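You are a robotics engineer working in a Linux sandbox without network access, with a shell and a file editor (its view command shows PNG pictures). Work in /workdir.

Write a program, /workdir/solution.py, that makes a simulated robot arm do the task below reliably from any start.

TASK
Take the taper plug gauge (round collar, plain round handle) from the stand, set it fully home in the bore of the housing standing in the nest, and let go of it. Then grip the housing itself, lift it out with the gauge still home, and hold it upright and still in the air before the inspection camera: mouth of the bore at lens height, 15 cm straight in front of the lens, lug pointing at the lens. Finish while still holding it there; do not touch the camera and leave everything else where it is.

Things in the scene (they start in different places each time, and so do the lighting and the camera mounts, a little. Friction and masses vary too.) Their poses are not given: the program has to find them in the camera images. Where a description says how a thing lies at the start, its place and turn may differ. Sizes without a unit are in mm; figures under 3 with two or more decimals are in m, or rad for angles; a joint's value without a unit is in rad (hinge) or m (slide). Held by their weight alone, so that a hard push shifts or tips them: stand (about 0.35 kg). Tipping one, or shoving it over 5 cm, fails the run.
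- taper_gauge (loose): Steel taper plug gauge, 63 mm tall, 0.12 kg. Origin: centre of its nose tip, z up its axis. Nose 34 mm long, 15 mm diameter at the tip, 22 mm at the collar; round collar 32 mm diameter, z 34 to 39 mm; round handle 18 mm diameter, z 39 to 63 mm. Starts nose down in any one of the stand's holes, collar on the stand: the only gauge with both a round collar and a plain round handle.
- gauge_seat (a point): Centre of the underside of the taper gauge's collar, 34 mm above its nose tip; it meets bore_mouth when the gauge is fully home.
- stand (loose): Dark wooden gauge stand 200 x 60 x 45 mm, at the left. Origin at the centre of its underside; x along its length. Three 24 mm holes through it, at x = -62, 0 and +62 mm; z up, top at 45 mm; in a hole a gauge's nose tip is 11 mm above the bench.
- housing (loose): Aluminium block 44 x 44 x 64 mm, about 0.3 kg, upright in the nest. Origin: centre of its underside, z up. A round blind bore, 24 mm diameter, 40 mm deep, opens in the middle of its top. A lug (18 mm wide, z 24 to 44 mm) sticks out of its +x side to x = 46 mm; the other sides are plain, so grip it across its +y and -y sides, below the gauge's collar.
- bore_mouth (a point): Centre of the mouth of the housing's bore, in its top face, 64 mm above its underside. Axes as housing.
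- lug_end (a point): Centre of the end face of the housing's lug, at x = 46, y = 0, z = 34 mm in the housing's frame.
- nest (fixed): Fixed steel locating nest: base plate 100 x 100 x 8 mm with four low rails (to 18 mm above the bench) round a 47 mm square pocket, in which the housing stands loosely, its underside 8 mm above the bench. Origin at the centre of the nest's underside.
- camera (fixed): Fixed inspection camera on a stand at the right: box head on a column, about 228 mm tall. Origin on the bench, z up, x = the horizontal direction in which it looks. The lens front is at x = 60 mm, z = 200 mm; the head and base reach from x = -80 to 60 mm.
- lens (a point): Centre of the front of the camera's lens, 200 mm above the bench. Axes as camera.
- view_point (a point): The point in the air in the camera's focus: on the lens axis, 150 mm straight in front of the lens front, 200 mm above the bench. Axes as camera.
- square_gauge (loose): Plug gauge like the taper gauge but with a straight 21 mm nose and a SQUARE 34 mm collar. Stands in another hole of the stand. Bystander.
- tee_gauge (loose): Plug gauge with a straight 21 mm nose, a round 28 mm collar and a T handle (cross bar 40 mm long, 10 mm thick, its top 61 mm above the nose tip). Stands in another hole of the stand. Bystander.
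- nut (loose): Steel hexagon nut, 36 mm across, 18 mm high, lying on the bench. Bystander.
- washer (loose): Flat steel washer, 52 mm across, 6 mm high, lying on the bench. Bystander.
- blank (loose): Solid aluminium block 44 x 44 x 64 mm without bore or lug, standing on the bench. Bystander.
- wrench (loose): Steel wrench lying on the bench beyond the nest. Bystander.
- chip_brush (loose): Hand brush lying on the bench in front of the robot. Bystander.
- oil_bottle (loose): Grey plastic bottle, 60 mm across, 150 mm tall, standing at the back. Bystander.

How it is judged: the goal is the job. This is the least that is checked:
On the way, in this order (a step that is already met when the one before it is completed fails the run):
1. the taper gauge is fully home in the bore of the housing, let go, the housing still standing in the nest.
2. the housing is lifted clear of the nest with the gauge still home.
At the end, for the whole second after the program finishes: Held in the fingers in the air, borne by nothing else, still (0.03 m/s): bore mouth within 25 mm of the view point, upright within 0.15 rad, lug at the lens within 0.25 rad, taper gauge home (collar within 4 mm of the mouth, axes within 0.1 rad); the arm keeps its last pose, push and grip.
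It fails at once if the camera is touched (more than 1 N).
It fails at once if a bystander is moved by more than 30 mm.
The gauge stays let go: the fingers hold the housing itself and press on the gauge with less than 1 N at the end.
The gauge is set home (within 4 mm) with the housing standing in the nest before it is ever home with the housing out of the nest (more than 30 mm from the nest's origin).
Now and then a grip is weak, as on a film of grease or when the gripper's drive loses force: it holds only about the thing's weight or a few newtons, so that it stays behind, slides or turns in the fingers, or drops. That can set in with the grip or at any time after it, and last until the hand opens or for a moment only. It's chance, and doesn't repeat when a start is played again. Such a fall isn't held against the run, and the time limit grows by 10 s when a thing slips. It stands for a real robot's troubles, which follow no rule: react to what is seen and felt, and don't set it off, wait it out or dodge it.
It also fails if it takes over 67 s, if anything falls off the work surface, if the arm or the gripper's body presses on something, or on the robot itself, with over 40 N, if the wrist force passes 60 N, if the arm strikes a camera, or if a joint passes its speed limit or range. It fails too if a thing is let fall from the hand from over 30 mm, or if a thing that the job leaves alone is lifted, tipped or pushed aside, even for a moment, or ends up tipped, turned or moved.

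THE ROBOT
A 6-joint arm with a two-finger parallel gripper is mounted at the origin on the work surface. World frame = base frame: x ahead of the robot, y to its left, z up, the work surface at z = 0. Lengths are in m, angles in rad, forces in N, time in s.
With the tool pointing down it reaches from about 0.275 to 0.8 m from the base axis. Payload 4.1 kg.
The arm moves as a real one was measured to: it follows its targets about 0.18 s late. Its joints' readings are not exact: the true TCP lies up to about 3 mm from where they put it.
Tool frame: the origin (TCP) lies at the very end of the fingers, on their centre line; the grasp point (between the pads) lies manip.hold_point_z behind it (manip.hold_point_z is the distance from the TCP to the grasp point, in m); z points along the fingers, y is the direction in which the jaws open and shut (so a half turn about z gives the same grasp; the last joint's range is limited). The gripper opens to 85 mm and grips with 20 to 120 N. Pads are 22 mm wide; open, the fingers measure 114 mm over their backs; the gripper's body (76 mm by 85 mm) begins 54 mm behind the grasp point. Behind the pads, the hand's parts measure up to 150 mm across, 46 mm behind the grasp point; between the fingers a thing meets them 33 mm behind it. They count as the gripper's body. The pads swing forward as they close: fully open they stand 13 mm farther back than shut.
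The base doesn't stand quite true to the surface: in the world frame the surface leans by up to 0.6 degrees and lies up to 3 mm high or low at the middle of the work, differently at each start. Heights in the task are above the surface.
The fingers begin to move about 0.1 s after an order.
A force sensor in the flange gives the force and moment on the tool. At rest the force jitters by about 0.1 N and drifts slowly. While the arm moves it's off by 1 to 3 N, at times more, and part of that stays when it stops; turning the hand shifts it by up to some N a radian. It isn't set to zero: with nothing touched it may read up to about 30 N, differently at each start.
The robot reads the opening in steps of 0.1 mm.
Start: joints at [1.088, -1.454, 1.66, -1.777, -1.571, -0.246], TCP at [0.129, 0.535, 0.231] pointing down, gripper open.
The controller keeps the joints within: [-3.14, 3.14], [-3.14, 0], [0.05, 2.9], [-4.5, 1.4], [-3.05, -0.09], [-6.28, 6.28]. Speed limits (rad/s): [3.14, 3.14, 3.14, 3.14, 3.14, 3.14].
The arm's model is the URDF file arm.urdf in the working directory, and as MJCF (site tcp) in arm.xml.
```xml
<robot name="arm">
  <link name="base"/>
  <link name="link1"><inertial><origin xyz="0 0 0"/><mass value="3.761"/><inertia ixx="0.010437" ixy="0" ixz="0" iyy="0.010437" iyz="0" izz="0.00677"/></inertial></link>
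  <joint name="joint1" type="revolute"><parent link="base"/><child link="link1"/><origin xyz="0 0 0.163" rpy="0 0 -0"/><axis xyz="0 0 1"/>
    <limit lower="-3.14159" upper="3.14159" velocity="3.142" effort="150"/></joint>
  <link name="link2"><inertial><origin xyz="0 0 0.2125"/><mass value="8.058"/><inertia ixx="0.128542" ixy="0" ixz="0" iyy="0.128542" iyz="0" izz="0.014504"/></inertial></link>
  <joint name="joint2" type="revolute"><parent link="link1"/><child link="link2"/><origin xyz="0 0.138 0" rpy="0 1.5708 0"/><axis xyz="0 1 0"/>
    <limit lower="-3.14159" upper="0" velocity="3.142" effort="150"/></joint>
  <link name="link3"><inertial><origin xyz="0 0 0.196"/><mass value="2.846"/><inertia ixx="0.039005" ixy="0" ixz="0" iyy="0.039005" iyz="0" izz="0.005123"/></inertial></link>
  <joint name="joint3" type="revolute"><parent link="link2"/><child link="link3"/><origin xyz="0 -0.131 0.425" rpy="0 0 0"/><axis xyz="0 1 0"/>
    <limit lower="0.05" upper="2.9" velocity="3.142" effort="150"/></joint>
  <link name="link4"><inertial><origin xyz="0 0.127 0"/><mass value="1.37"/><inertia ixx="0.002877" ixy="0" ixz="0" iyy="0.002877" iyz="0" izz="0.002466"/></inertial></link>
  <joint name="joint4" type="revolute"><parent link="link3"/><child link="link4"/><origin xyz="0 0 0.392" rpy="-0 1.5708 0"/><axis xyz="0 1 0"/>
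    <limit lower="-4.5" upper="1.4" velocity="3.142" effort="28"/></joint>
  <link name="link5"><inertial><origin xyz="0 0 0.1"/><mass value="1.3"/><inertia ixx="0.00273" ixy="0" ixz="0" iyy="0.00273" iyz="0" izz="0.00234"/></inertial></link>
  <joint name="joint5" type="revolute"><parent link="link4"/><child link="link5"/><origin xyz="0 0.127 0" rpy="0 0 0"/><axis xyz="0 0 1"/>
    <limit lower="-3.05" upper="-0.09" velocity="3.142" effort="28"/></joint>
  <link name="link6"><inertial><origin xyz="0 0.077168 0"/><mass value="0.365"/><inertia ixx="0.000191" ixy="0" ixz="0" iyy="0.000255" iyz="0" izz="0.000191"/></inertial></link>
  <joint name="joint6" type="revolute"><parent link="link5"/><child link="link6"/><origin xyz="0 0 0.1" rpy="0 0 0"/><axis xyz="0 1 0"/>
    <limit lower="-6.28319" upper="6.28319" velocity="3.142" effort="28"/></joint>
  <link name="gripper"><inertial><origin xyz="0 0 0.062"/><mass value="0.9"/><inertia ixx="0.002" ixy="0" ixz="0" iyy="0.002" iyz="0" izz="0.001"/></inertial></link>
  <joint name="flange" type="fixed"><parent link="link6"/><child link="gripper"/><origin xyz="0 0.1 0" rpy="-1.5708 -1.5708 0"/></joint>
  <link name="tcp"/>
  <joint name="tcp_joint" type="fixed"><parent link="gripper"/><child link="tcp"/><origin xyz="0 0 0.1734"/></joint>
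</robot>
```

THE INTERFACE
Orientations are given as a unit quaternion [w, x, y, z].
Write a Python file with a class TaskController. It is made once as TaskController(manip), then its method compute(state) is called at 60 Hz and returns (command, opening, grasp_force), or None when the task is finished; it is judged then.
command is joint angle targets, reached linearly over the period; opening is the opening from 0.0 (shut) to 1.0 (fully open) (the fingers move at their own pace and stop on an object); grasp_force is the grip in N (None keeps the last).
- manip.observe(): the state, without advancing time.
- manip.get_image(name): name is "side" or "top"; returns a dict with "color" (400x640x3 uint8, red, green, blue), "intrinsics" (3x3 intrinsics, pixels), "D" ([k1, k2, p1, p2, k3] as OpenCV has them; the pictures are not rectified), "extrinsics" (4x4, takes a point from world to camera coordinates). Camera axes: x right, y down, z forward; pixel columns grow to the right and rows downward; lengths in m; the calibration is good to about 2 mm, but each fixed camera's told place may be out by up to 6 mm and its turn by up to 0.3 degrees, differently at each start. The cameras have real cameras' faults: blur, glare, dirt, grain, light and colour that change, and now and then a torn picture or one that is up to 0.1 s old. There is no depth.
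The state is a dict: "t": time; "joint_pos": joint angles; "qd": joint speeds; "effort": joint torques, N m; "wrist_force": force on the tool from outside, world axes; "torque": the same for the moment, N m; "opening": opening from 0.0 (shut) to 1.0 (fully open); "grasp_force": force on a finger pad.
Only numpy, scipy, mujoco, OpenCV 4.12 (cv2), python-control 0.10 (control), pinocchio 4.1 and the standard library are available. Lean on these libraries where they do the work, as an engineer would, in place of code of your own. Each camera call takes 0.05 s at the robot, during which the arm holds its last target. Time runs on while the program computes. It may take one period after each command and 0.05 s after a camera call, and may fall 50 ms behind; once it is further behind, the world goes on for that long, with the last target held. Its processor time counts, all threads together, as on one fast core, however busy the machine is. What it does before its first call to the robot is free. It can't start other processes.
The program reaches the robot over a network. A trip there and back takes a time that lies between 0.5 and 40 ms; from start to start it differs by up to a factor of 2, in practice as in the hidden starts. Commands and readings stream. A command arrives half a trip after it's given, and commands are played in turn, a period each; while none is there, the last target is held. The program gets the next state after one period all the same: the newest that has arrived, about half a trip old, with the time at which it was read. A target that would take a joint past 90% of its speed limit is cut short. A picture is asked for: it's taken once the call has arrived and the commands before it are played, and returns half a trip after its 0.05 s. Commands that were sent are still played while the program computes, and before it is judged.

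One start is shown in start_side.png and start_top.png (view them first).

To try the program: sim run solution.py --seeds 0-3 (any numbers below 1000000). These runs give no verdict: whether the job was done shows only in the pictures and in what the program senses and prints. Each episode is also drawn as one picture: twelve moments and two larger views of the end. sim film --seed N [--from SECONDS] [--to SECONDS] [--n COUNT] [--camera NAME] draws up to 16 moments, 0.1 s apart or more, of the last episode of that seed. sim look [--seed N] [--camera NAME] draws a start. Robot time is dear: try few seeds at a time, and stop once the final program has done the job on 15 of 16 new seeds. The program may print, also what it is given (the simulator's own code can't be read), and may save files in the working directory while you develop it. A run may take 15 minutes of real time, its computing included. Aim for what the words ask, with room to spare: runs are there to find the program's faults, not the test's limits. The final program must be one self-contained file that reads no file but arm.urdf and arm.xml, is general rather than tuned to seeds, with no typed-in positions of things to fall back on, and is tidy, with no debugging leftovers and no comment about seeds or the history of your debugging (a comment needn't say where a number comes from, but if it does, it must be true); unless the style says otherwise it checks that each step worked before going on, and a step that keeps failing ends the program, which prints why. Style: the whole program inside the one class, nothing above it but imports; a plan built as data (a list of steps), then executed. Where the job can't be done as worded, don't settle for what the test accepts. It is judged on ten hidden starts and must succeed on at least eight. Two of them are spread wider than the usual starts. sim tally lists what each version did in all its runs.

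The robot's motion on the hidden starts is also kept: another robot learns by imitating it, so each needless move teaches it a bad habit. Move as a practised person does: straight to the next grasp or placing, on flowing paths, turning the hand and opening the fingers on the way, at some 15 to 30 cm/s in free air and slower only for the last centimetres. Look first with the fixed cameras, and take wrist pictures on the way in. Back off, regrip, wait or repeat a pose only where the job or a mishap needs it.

View /workdir/start_side.png

View /workdir/start_top.png

```bash
cd /workdir; ls -la; cat arm.xml; sim --help; sim run --help; sim look --help; sim film --help; nproc; python -V
```

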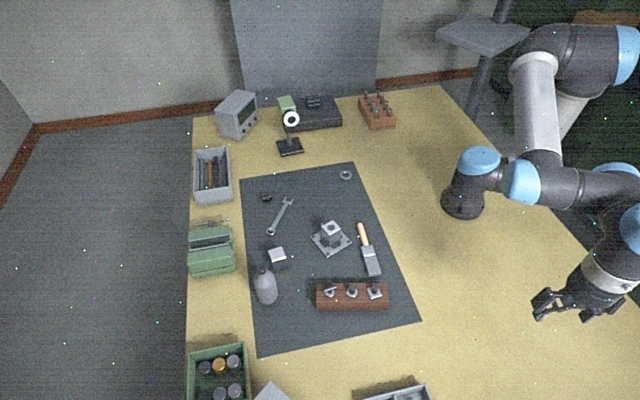

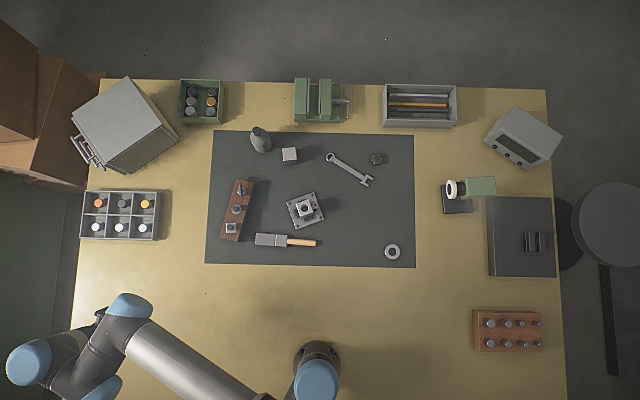

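```text
total 784
drwxr-xr-x  3 agent agent   4096 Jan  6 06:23 .
drwxr-xr-x 23 root  root    4096 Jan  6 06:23 ..
-rw-r--r--  1 agent agent   2853 Jan  1  1970 arm.urdf
-rw-r--r--  1 agent agent   1908 Jan  1  1970 arm.xml
drwxr-xr-x  2 agent agent   4096 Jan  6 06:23 pics
-rw-r--r--  1 agent agent 427667 Jan  1  1970 start_side.png
-rw-r--r--  1 agent agent 350520 Jan  1  1970 start_top.png
<mujoco model="arm">
  <compiler angle="radian" eulerseq="XYZ"/>
  <worldbody>
    <body name="link1" pos="0 0 0.163" euler="0 0 -0">
      <joint name="joint1" axis="0 0 1" range="-3.14159 3.14159" armature="2.92"/>
      <inertial pos="0 0 0" mass="3.761" fullinertia="0.010437 0.010437 0.00677 0 0 0"/>
      <body name="link2" pos="0 0.138 0" euler="0 1.5708 0">
        <joint name="joint2" axis="0 1 0" range="-3.14159 0" armature="2.92"/>
        <inertial pos="0 0 0.2125" mass="8.058" fullinertia="0.128542 0.128542 0.014504 0 0 0"/>
        <body name="link3" pos="0 -0.131 0.425" euler="0 0 0">
          <joint name="joint3" axis="0 1 0" range="0.05 2.9" armature="2.59"/>
          <inertial pos="0 0 0.196" mass="2.846" fullinertia="0.039005 0.039005 0.005123 0 0 0"/>
          <body name="link4" pos="0 0 0.392" euler="-0 1.5708 0">
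            <joint name="joint4" axis="0 1 0" range="-4.5 1.4" armature="0.302"/>
            <inertial pos="0 0.127 0" mass="1.37" fullinertia="0.002877 0.002877 0.002466 0 0 0"/>
            <body name="link5" pos="0 0.127 0" euler="0 0 0">
              <joint name="joint5" axis="0 0 1" range="-3.05 -0.09" armature="0.297"/>
              <inertial pos="0 0 0.1" mass="1.3" fullinertia="0.00273 0.00273 0.00234 0 0 0"/>
              <body name="link6" pos="0 0 0.1" euler="0 0 0">
                <joint name="joint6" axis="0 1 0" range="-6.28319 6.28319" armature="0.292"/>
                <inertial pos="0 0.077168 0" mass="0.365" fullinertia="0.000191 0.000255 0.000191 0 0 0"/>
                <body name="gripper" pos="0 0.1 0" euler="-1.5708 -1.5708 0">
                  <inertial pos="0 0 0.062" mass="0.9" diaginertia="0.002 0.002 0.001"/>
                  <site name="tcp" pos="0 0 0.1734"/>
                </body>
              </body>
            </body>
          </body>
        </body>
      </body>
    </body>
  </worldbody>
</mujoco>usage: sim [-h] {run,look,film,tally} ...

positional arguments:
  {run,look,film,tally}

options:
  -h, --help            show this help message and exit
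usage: sim run [-h] [--seeds SEEDS] [--film] program

positional arguments:
  program

options:
  -h, --help     show this help message and exit
  --seeds SEEDS
  --film
usage: sim look [-h] [--seed SEED] [--camera CAMERA]

options:
  -h, --help       show this help message and exit
  --seed SEED
  --camera CAMERA
usage: sim film [-h] [--seed SEED] [--from START] [--to STOP] [--n N]
                [--camera CAMERA]

options:
  -h, --help       show this help message and exit
  --seed SEED
  --from START
  --to STOP
  --n N
  --camera CAMERA
4
Python 3.13.15
```

```bash
cd /workdir; mkdir -p dev data; cat > dev/grab.py <<'E'
import numpy as np, pickle, time, os
class TaskController:
    def __init__(s, manip):
        s.m=manip
        print([a for a in dir(manip) if not a.startswith('_')], manip.hold_point_z)
        st=manip.observe(); print(st)
        ims={n:[] for n in('top','side')}
        for i in range(6):
            for n in ims: ims[n].append(manip.get_image(n))
        print(manip.observe()['t'])
        for n in ims:
            print({k:v for k,v in ims[n][0].items() if k!='color'})
        k=len(os.listdir('data'))
        pickle.dump(ims,open('data/s%03d.pkl'%k,'wb'))
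    def compute(s,st): return None
E
time sim run dev/grab.py --seeds 0-1; ls data pics; sim tally
```

```bash
cd /workdir; python -c "
import cv2,numpy as np
a=cv2.imread('start_top.png')[110:280,190:510];b=cv2.imread('start_side.png')[80:330,230:430]
cv2.imwrite('/tmp/a.png',cv2.resize(a,None,fx=5,fy=5,interpolation=cv2.INTER_CUBIC))
cv2.imwrite('/tmp/b.png',cv2.resize(b,None,fx=5,fy=5,interpolation=cv2.INTER_CUBIC))"
```

View /tmp/a.png

View /tmp/b.png

```text
seed 0: ran (1.92 s)
  peaks (forces smoothed over 0.04 s; joint_speed as a share of its limit): {'wrist_N': 0.03, 'joint_speed': 0.0}
  printed:
    ['PlanningError', 'get_image', 'hold_point_z', 'observe'] 0.0187
    {'t': 0.0, 'joint_pos': array([ 1.087896, -1.4535  ,  1.660008, -1.777296, -1.5708  , -0.24612 ]), 'qd': array([ 0.00063324, -0.00068456, -0.00124493, -0.00079523, -0.00184494,
            0.00057917]), 'effort': array([ 1.32788031e-03, -2.79537521e+01, -2.26595780e+01, -2.51506797e+00,
           -1.29761969e-02,  1.70394861e-03]), 'wrist_force': array([  3.66123487,   6.50872284, -10.86841799]), 'torque': array([ 0.17031014, -0.21538824, -0.07026448]), 'grasp_force': 0.0, 'opening': 0.9996955503512881}
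    0.6167
    {'intrinsics': array([[386.42222222,   0.        , 321.1       ],
           [  0.        , 386.56111111, 199.57777778],
           [  0.        ,   0.        ,   1.        ]]), 'D': array([ 8.700e-03, -5.664e-02, -3.500e-04,  8.000e-05,  3.764e-02]), 'extrinsics': array([[-0.00729434, -0.99996578, -0.00390207, -0.02380345],
           [-0.98271773,  0.0078902 , -0.18494217,  0.5433429 ],
           [ 0.18496663,  0.0024856 , -0.98274166,  1.20573747],
           [ 0.        ,  0.        ,  0.        ,  1.        ]])}
    {'intrinsics': array([[366.26666667,   0.        , 319.5       ],
           [  0.        , 366.26666667, 199.5       ],
           [  0.        ,   0.        ,   1.        ]]), 'D': array([-0.05,  0.06,  0.  ,  0.  ,  0.  ]), 'extrinsics': array([[-0.98312901,  0.18213625,  0.01684414,  0.52119982],
           [ 0.12108941,  0.71708962, -0.68638169,  0.04909475],
           [-0.13709374, -0.67276211, -0.72704639,  1.29415505],
           [ 0.        ,  0.        ,  0.        ,  1.        ]])}
seed 1: ran (1.91 s)
  peaks (forces smoothed over 0.04 s; joint_speed as a share of its limit): {'wrist_N': 0.03, 'joint_speed': 0.0}
  printed:
    ['PlanningError', 'get_image', 'hold_point_z', 'observe'] 0.0187
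    {'t': 0.0, 'joint_pos': array([ 1.087896, -1.4535  ,  1.659996, -1.777308, -1.5708  , -0.246096]), 'qd': array([ 1.55738598e-04,  3.15068351e-04, -1.53235246e-03, -7.87920354e-05,
            1.64031315e-03,  1.24381378e-03]), 'effort': array([-2.69475500e-01, -2.76012843e+01, -2.27099260e+01, -2.52929491e+00,
           -1.53146352e-02,  4.03924857e-03]), 'wrist_force': array([ 0.82333629, -6.58153382, -2.81272902]), 'torque': array([-0.06112733,  0.02825894, -0.06303458]), 'grasp_force': 0.0, 'opening': 0.9996955503512881}
    0.6083
    {'intrinsics': array([[386.42222222,   0.        , 321.1       ],
           [  0.        , 386.56111111, 199.57777778],
           [  0.        ,   0.        ,   1.        ]]), 'D': array([ 8.700e-03, -5.664e-02, -3.500e-04,  8.000e-05,  3.764e-02]), 'extrinsics': array([[-1.98499054e-02, -9.99794959e-01, -4.00274145e-03,
            -1.38575603e-03],
           [-9.82544169e-01,  2.02477645e-02, -1.84924265e-01,
             5.40195337e-01],
           [ 1.84967394e-01,  2.62141107e-04, -9.82744623e-01,
             1.22671192e+00],
           [ 0.00000000e+00,  0.00000000e+00,  0.00000000e+00,
             1.00000000e+00]])}
    {'intrinsics': array([[366.26666667,   0.        , 319.5       ],
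           [  0.        , 366.26666667, 199.5       ],
           [  0.        ,   0.        ,   1.        ]]), 'D': array([-0.05,  0.06,  0.  ,  0.  ,  0.  ]), 'extrinsics': array([[-0.97607589,  0.21732103, -0.00688622,  0.51615956],
           [ 0.16245187,  0.70785418, -0.68742406,  0.01697319],
           [-0.14451727, -0.67209674, -0.72622361,  1.31668075],
           [ 0.        ,  0.        ,  0.        ,  1.        ]])}
2 run
data:
s000.pkl
s001.pkl

pics:
version 1, dev/grab.py: 2 runs, on seeds 0-1; peak wrist force 0 N, highest fall 0 mm, largest shift of a thing to be left alone 0 mm
The program as it stands hasn't run.

real	0m12.465s
user	0m0.037s
sys	0m0.012s
```

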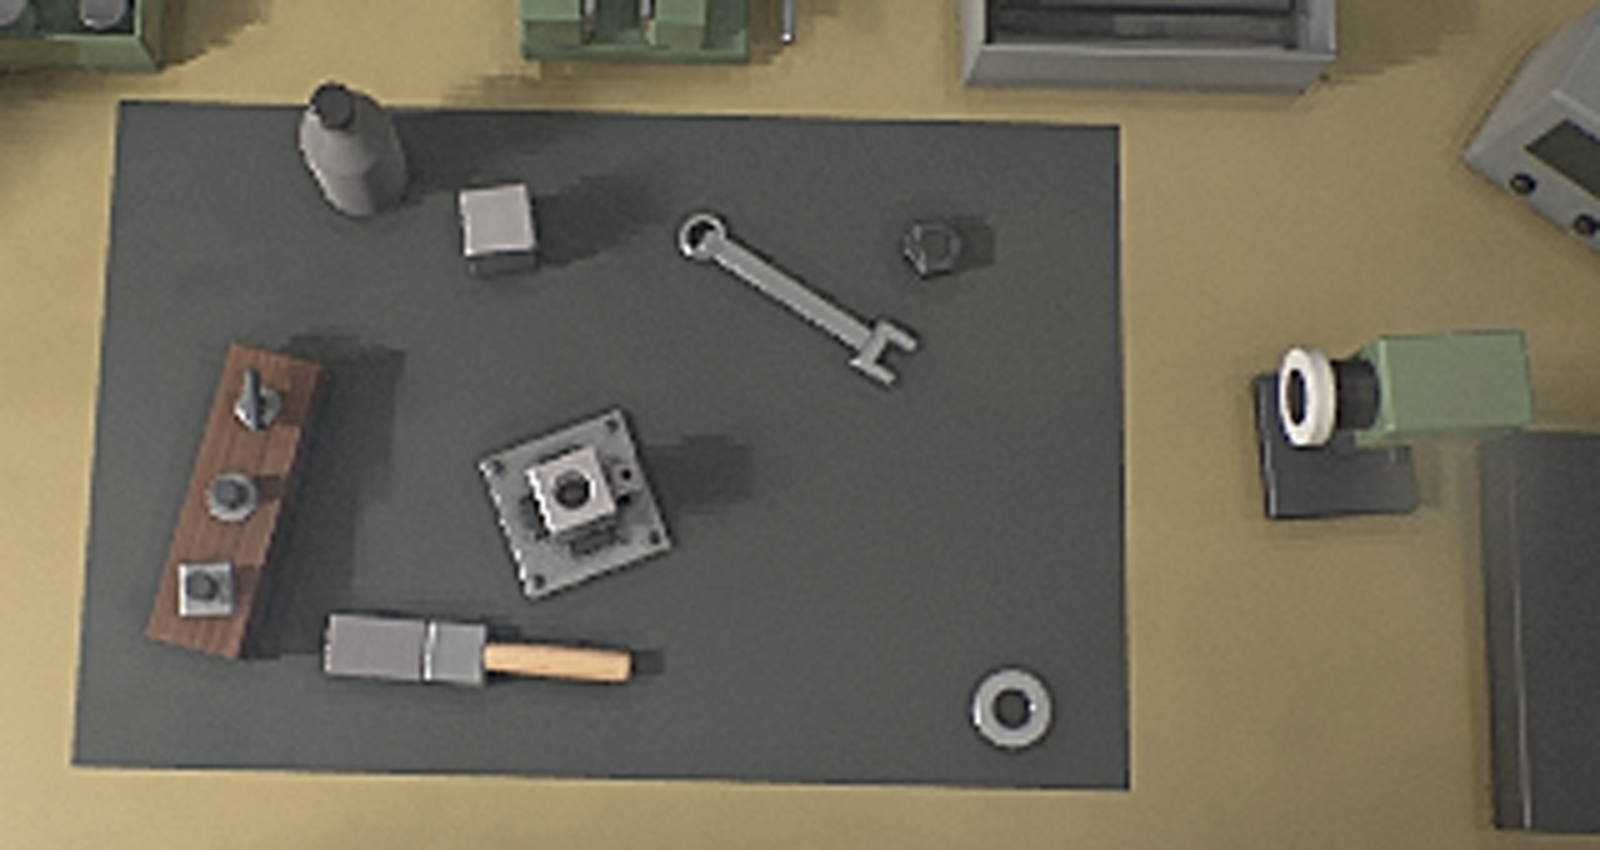

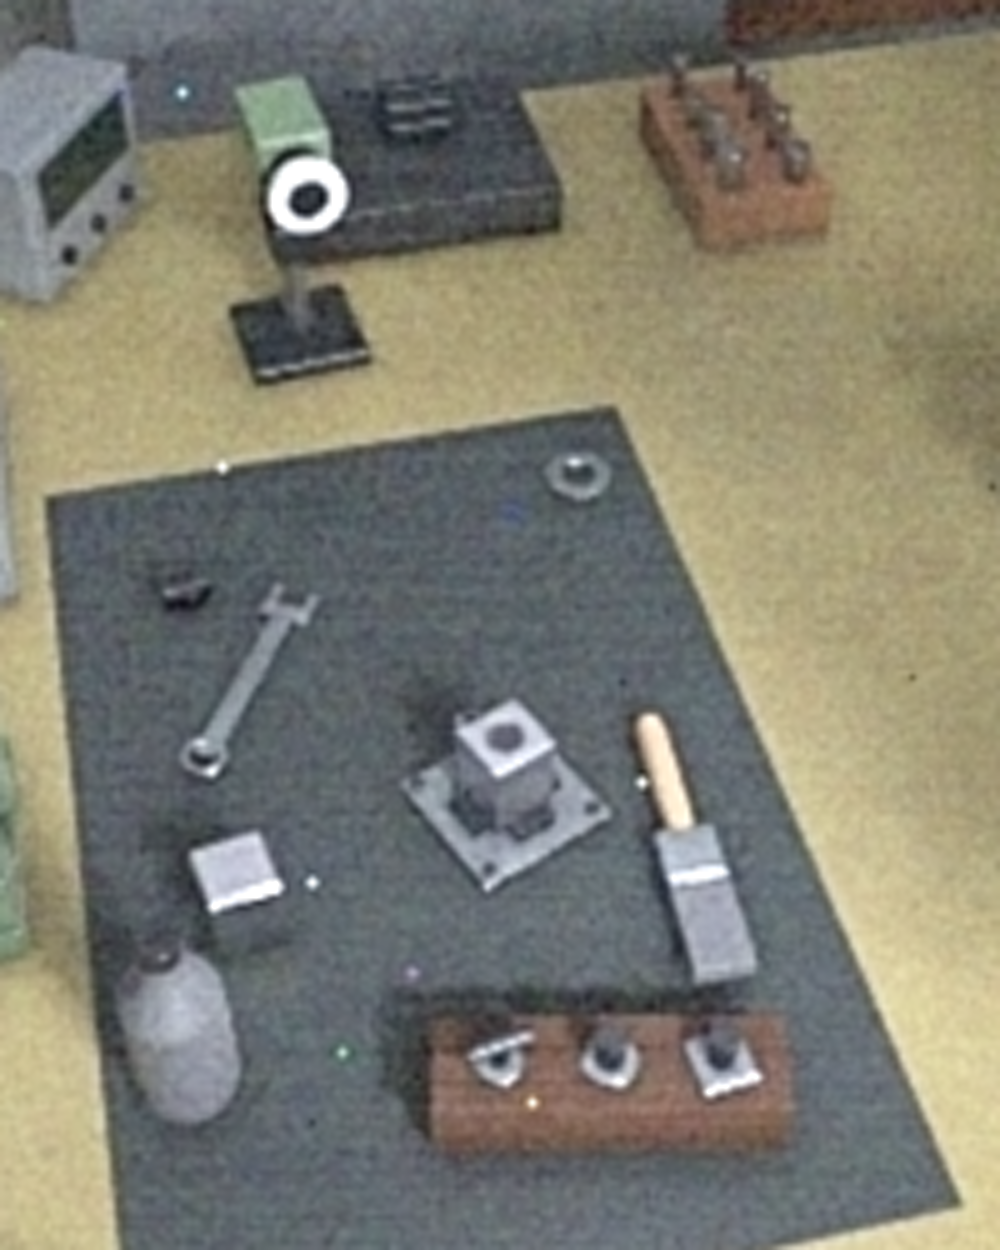

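```bash
cd /workdir; time sim look --seed 2; sim look --seed 3 --camera top; sim look --seed 3 --camera foo; ls -la pics . 
```

```text
picture: /workdir/pics/look_1.png
picture: /workdir/pics/look_2.png
.:
total 792
drwxr-xr-x  5 agent agent   4096 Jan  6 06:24 .
drwxr-xr-x 23 root  root    4096 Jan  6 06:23 ..
-rw-r--r--  1 agent agent   2853 Jan  1  1970 arm.urdf
-rw-r--r--  1 agent agent   1908 Jan  1  1970 arm.xml
drwxr-xr-x  2 agent agent   4096 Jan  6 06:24 data
drwxr-xr-x  2 agent agent   4096 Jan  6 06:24 dev
drwxr-xr-x  2 agent agent   4096 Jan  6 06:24 pics
-rw-r--r--  1 agent agent 427667 Jan  1  1970 start_side.png
-rw-r--r--  1 agent agent 350520 Jan  1  1970 start_top.png

pics:
total 712
drwxr-xr-x 2 agent agent   4096 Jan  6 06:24 .
drwxr-xr-x 5 agent agent   4096 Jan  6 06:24 ..
-rw-r--r-- 1 agent agent 282103 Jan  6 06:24 look_1.png
-rw-r--r-- 1 agent agent 434675 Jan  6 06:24 look_2.png

real	0m3.609s
user	0m0.028s
sys	0m0.016s
refused: cameras: side, top
```

View /workdir/pics/look_1.png

View /workdir/pics/look_2.png

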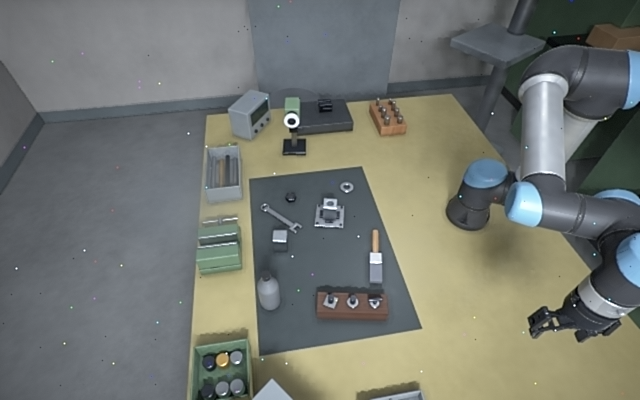

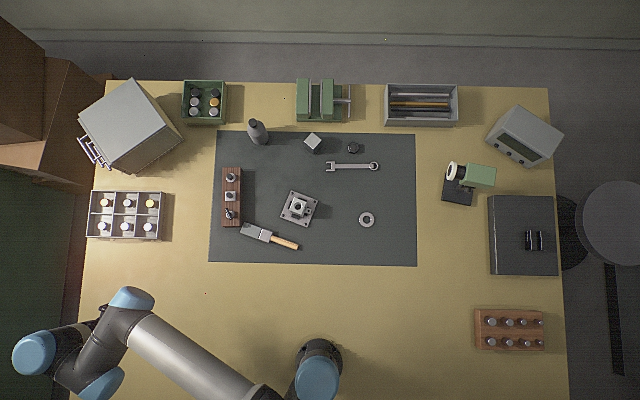

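```bash
cd /workdir; cat > dev/grab.py <<'E'
import numpy as np, pickle, time, os
class TaskController:
    def __init__(s, manip):
        ims={n:[] for n in('top','side')}
        for i in range(5):
            for n in ims: ims[n].append(manip.get_image(n))
        f='data/t%d.pkl'%time.time_ns()
        print(f)
        pickle.dump(ims,open(f,'wb'))
    def compute(s,st): return None
E
sim run dev/grab.py --seeds 2-19 > /tmp/o.txt; python - <<'E'
import re,os
t=open('/tmp/o.txt').read()
for s,f in re.findall(r'seed (\d+):.*?(data/t\d+.pkl)',t,re.S): os.rename(f,'data/s%03d.pkl'%int(s))
E
ls data
cat > dev/common.py <<'E'
import numpy as np, cv2, pickle
def load(s): return pickle.load(open('/workdir/data/s%03d.pkl'%s,'rb'))
def med(l): return np.median([i['color'] for i in l],0).astype(np.float32)
def proj(c,P):
    E=c['extrinsics'];P=np.asarray(P,float)
    return cv2.projectPoints(P.reshape(-1,3),cv2.Rodrigues(E[:3,:3])[0],E[:3,3],c['intrinsics'],c['D'])[0].reshape(P.shape[:-1]+(2,))
def save(f,im): cv2.imwrite(f,np.clip(im,0,255).astype(np.uint8)[...,::-1] if im.ndim==3 else np.clip(im,0,255).astype(np.uint8))
def tile(l,n):
    l=l+[np.zeros_like(l[0])]*(-len(l)%n)
    return np.vstack([np.hstack(l[i:i+n]) for i in range(0,len(l),n)])
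E
cd dev; python -c "
from common import *
save('/tmp/a.png',tile([cv2.resize(med(load(s)['top'])[110:290,190:520],None,fx=1.5,fy=1.5,interpolation=cv2.INTER_CUBIC) for s in range(20)],4))
save('/tmp/b.png',tile([cv2.resize(med(load(s)['side'])[80:350,220:440],None,fx=1.5,fy=1.5,interpolation=cv2.INTER_CUBIC) for s in range(20)],6))
for s in range(20):
  d=load(s); print([np.linalg.inv(d[n][0]['extrinsics'])[:3,3].round(3) for n in d])
"
```

View /tmp/a.png

View /tmp/b.png

```text
s000.pkl
s001.pkl
s002.pkl
s003.pkl
s004.pkl
s005.pkl
s006.pkl
s007.pkl
s008.pkl
s009.pkl
s010.pkl
s011.pkl
s012.pkl
s013.pkl
s014.pkl
s015.pkl
s016.pkl
s017.pkl
s018.pkl
s019.pkl
[array([ 0.304, -0.013,  1.305]), array([0.691, 0.761, 0.971])]
[array([ 0.311, -0.031,  1.285]), array([0.684, 0.741, 0.966])]
[array([ 0.302, -0.005,  1.308]), array([0.678, 0.757, 1.   ])]
[array([ 0.305, -0.017,  1.306]), array([0.654, 0.767, 0.961])]
[array([ 0.302, -0.024,  1.311]), array([0.705, 0.735, 0.989])]
[array([ 0.303, -0.013,  1.294]), array([0.666, 0.748, 0.985])]
[array([ 0.339, -0.03 ,  1.301]), array([0.691, 0.745, 0.975])]
[array([ 0.284, -0.033,  1.288]), array([0.661, 0.734, 0.988])]
[array([ 0.33 , -0.004,  1.3  ]), array([0.702, 0.748, 0.996])]
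[array([ 0.312, -0.009,  1.309]), array([0.703, 0.766, 0.977])]
[array([ 0.339, -0.028,  1.317]), array([0.708, 0.761, 1.001])]
[array([ 0.295, -0.017,  1.311]), array([0.687, 0.747, 0.997])]
[array([ 3.040e-01, -1.000e-03,  1.297e+00]), array([0.66 , 0.769, 0.99 ])]
[array([ 0.335, -0.02 ,  1.312]), array([0.676, 0.75 , 0.991])]
[array([ 0.318, -0.009,  1.3  ]), array([0.67 , 0.746, 0.975])]
[array([ 0.298, -0.019,  1.306]), array([0.677, 0.75 , 0.993])]
[array([ 0.306, -0.031,  1.309]), array([0.703, 0.739, 0.964])]
[array([ 0.328, -0.012,  1.295]), array([0.677, 0.73 , 0.97 ])]
[array([ 0.303, -0.033,  1.307]), array([0.664, 0.754, 0.997])]
[array([ 0.319, -0.028,  1.302]), array([0.676, 0.741, 0.989])]
```

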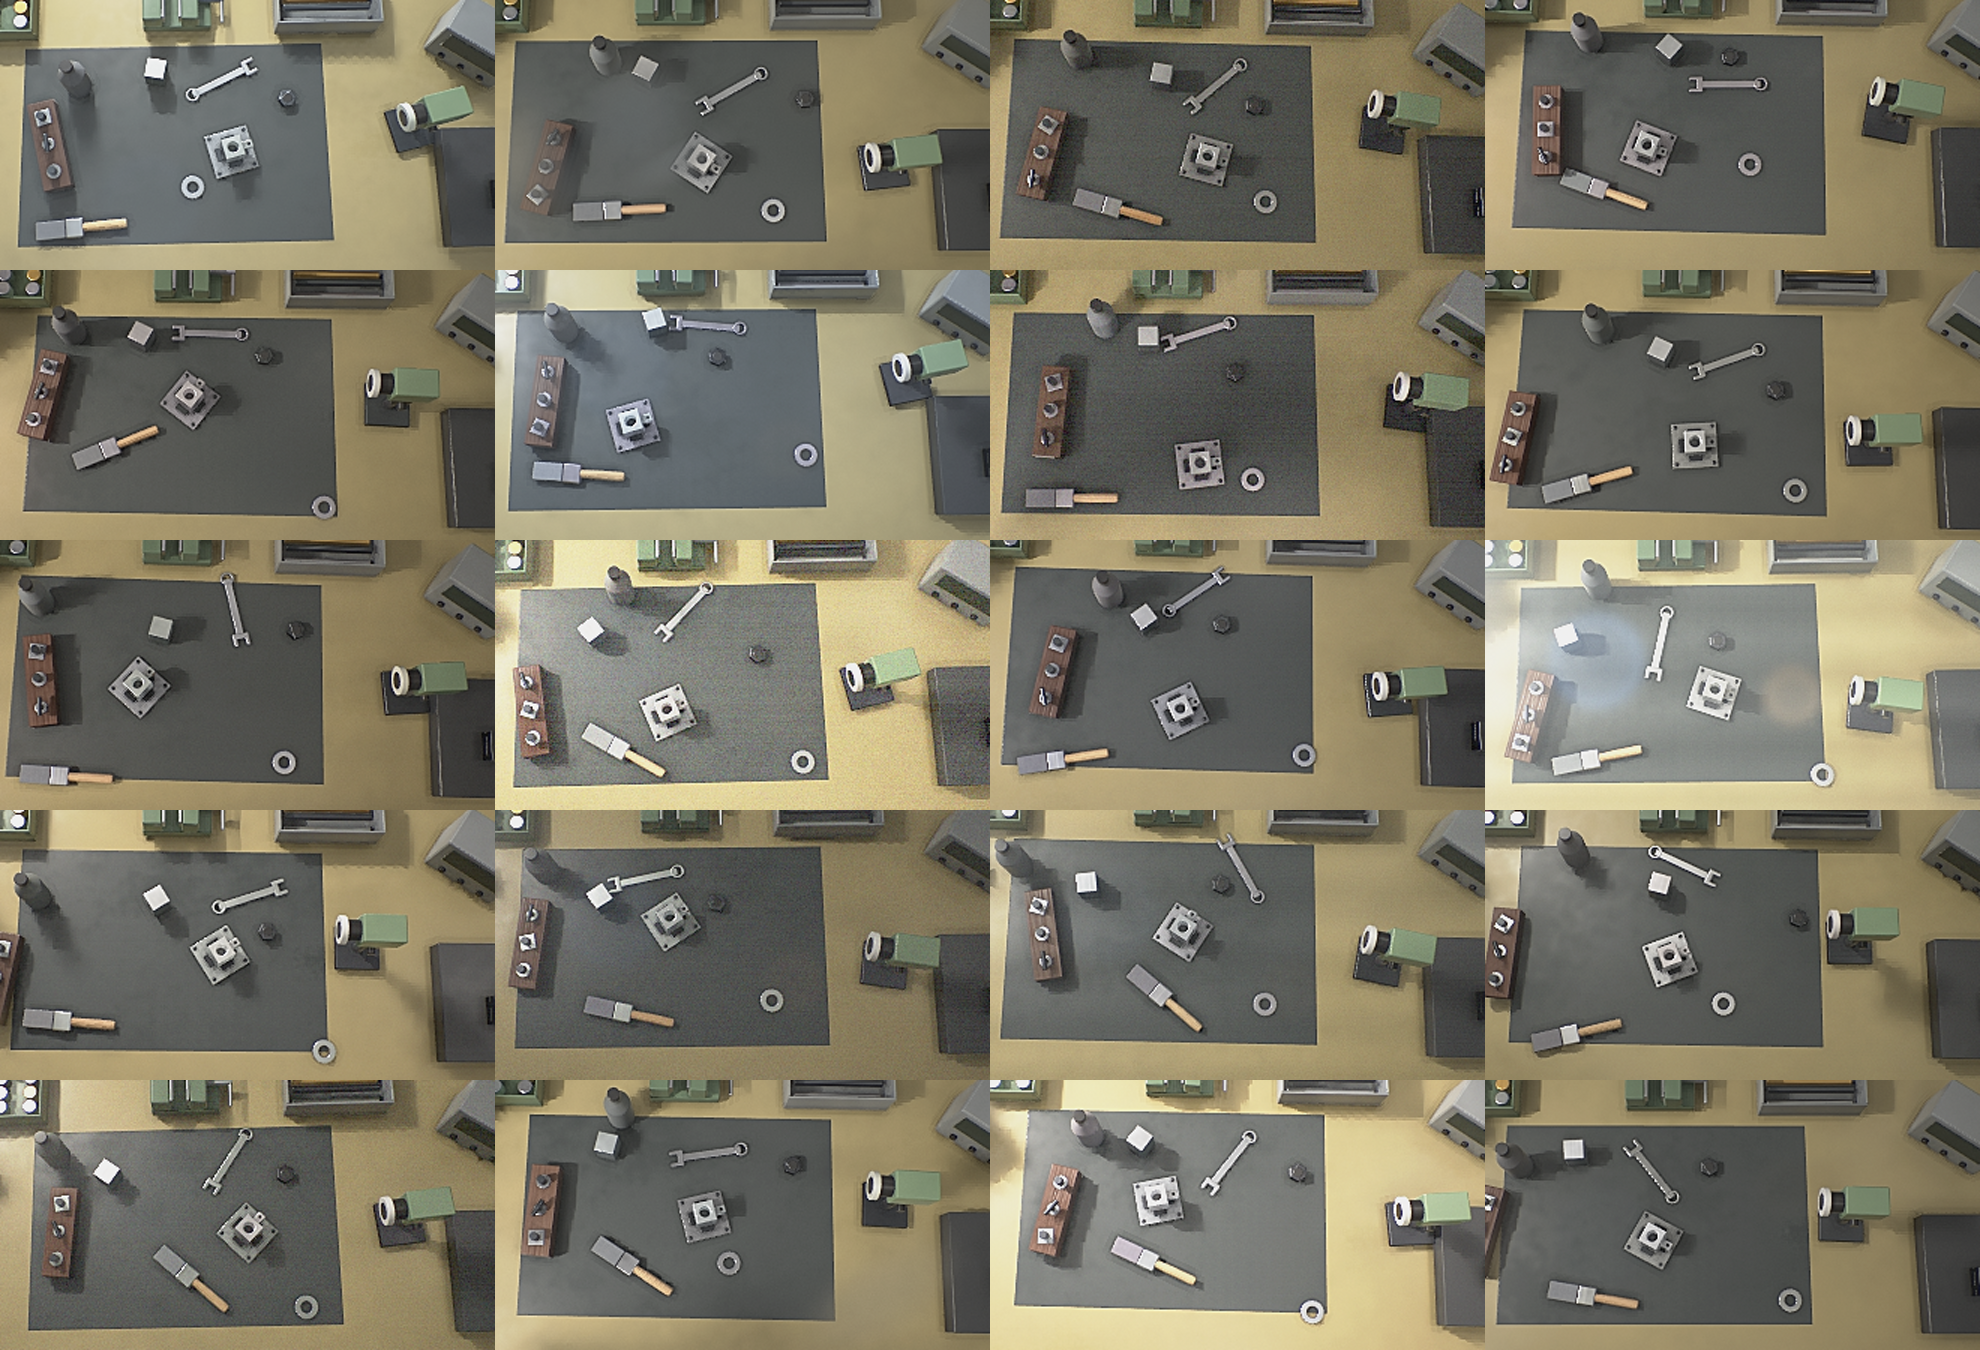

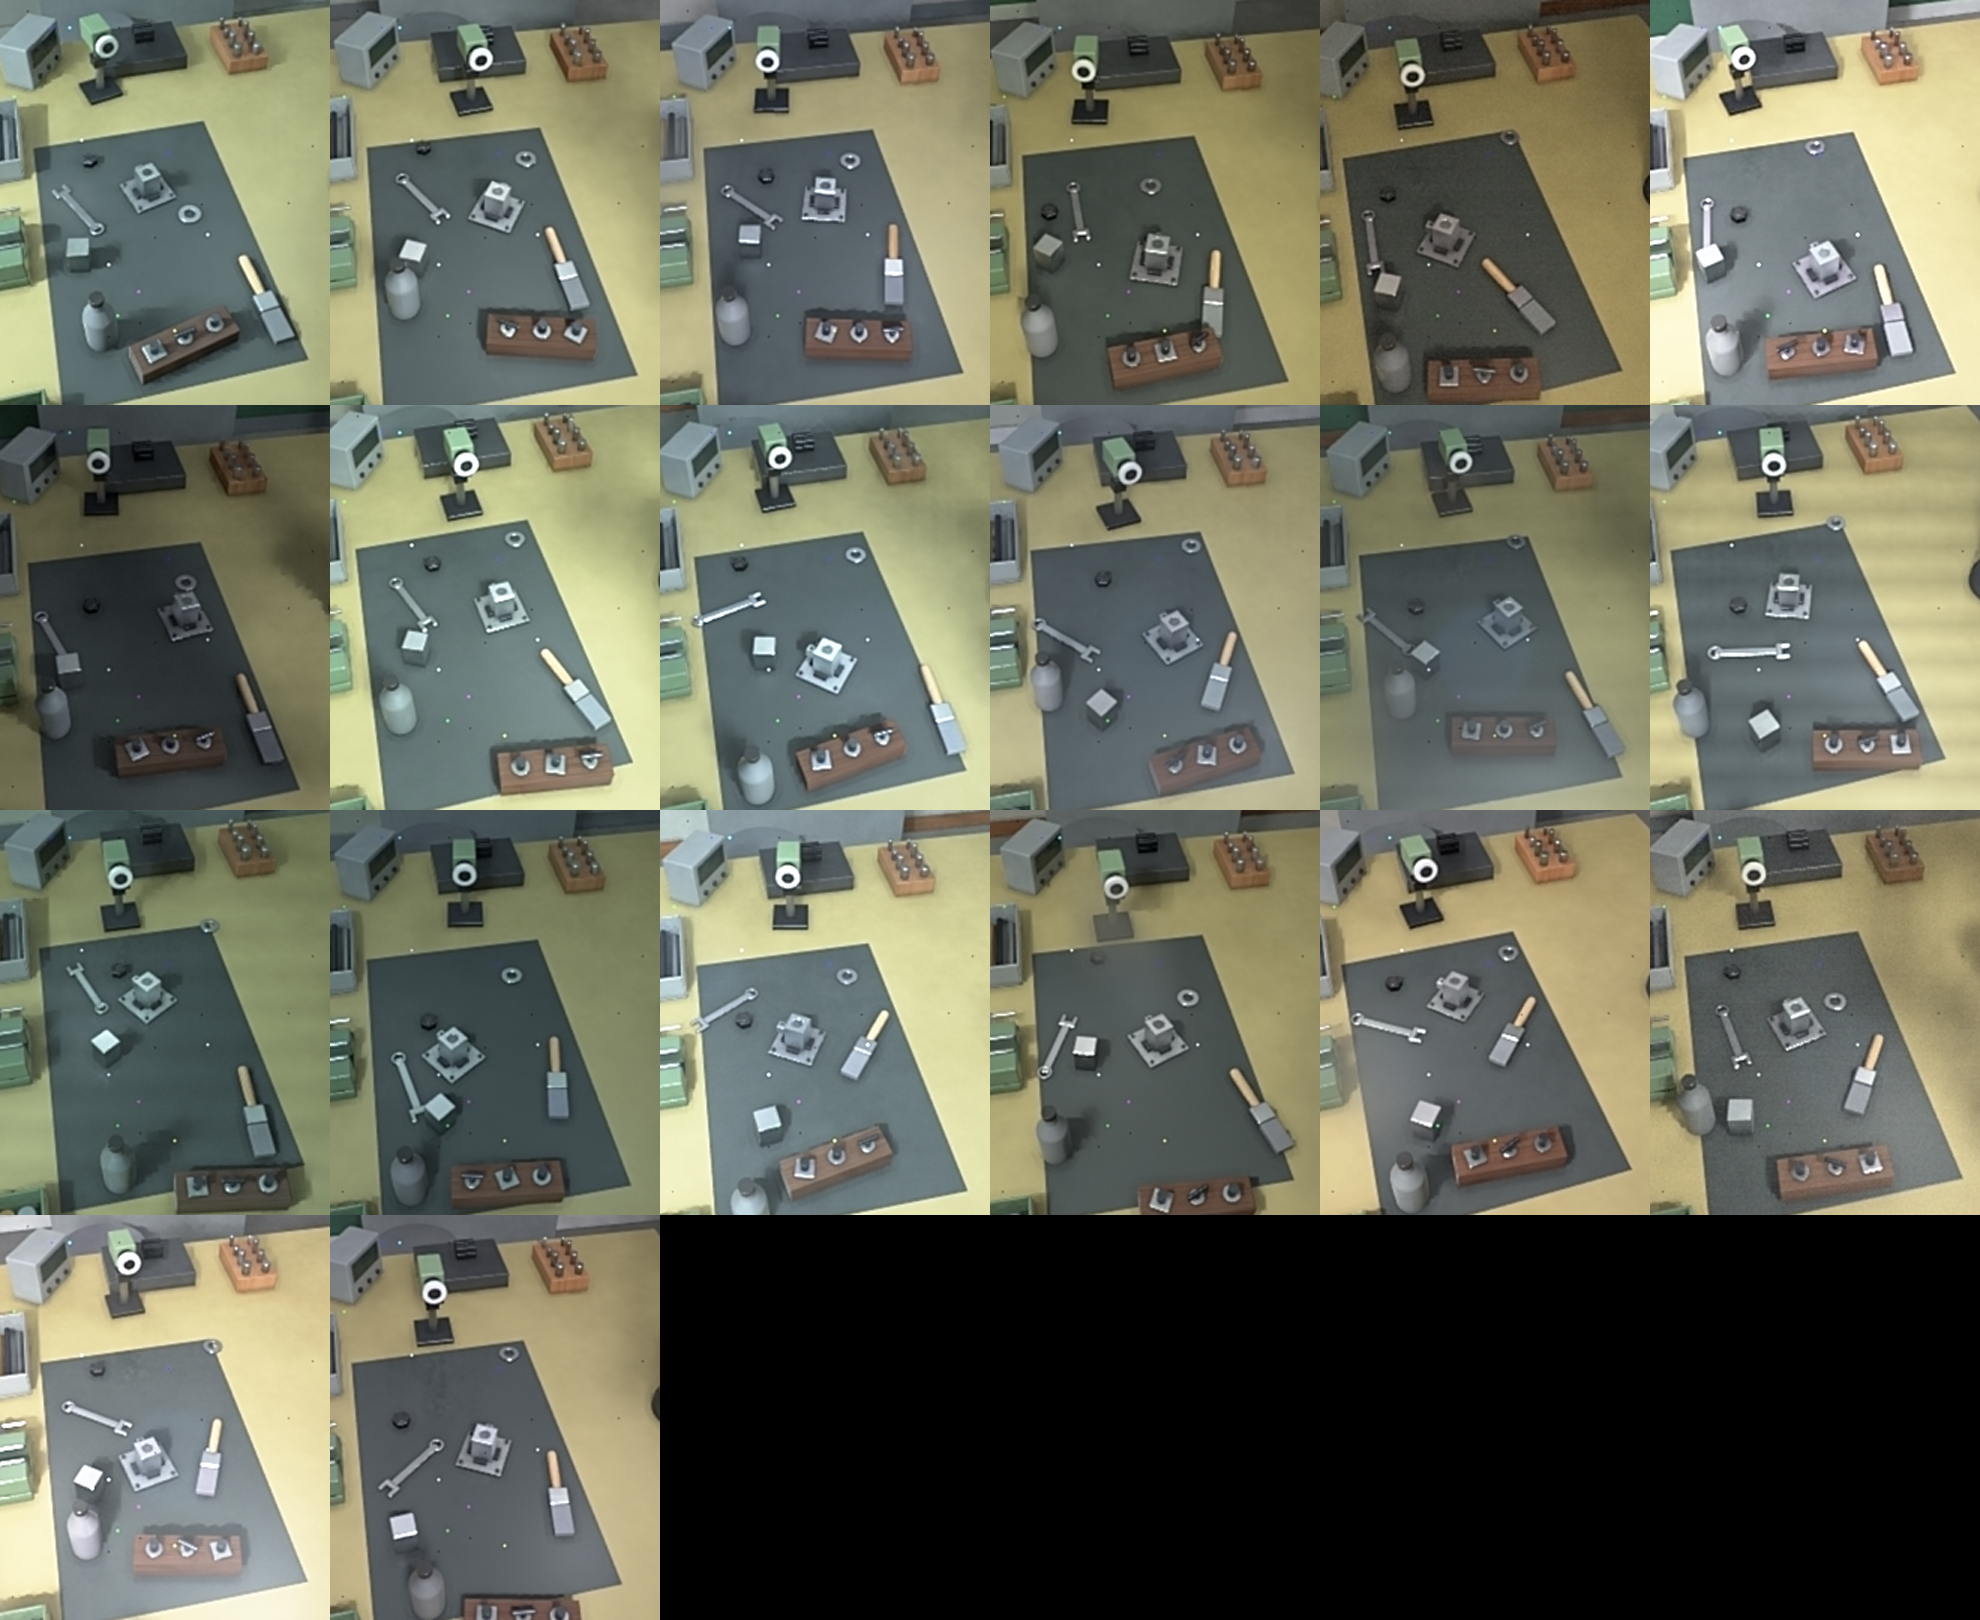

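```bash
cd /workdir/dev; cat >> common.py <<'E'
def ortho(c,im,z,x0,x1,y0,y1,r):
    X,Y=np.meshgrid(np.arange(x1,x0,-r),np.arange(y1,y0,-r),indexing='ij')
    P=np.stack([X,Y,X*0+z],-1);E=c['extrinsics'];Q=P@E[:3,:3].T+E[:3,3];x=Q[...,0]/Q[...,2];y=Q[...,1]/Q[...,2]
    k1,k2,p1,p2,k3=c['D'];r2=x*x+y*y;f=1+r2*(k1+r2*(k2+r2*k3));K=c['intrinsics']
    return cv2.remap(im,(x*f*K[0,0]+K[0,2]).astype('f4'),(y*f*K[1,1]+K[1,2]).astype('f4'),cv2.INTER_CUBIC)
E
python -c "
from common import *
def crop(s,n,u,v,w=30,f=8): 
  im=np.mean([i['color'] for i in load(s)[n]],0).astype('f4')[v-w:v+w,u-w:u+w]; im=im*230/np.percentile(im,99.5)
  return cv2.resize(im,None,fx=f,fy=f,interpolation=cv2.INTER_CUBIC)
save('/tmp/a.png',tile([crop(0,'top',345,211),crop(0,'top',224,207),crop(0,'top',475,188,40,6),crop(7,'top',329,226),crop(7,'top',210,221),crop(7,'top',455,220,40,6),
crop(0,'side',318,205),crop(0,'side',343,307,40,6),crop(0,'side',288,122,40,6),crop(7,'side',335,213),crop(7,'side',370,322,40,6),crop(7,'side',308,127,40,6)],3))
"
```

View /tmp/a.png

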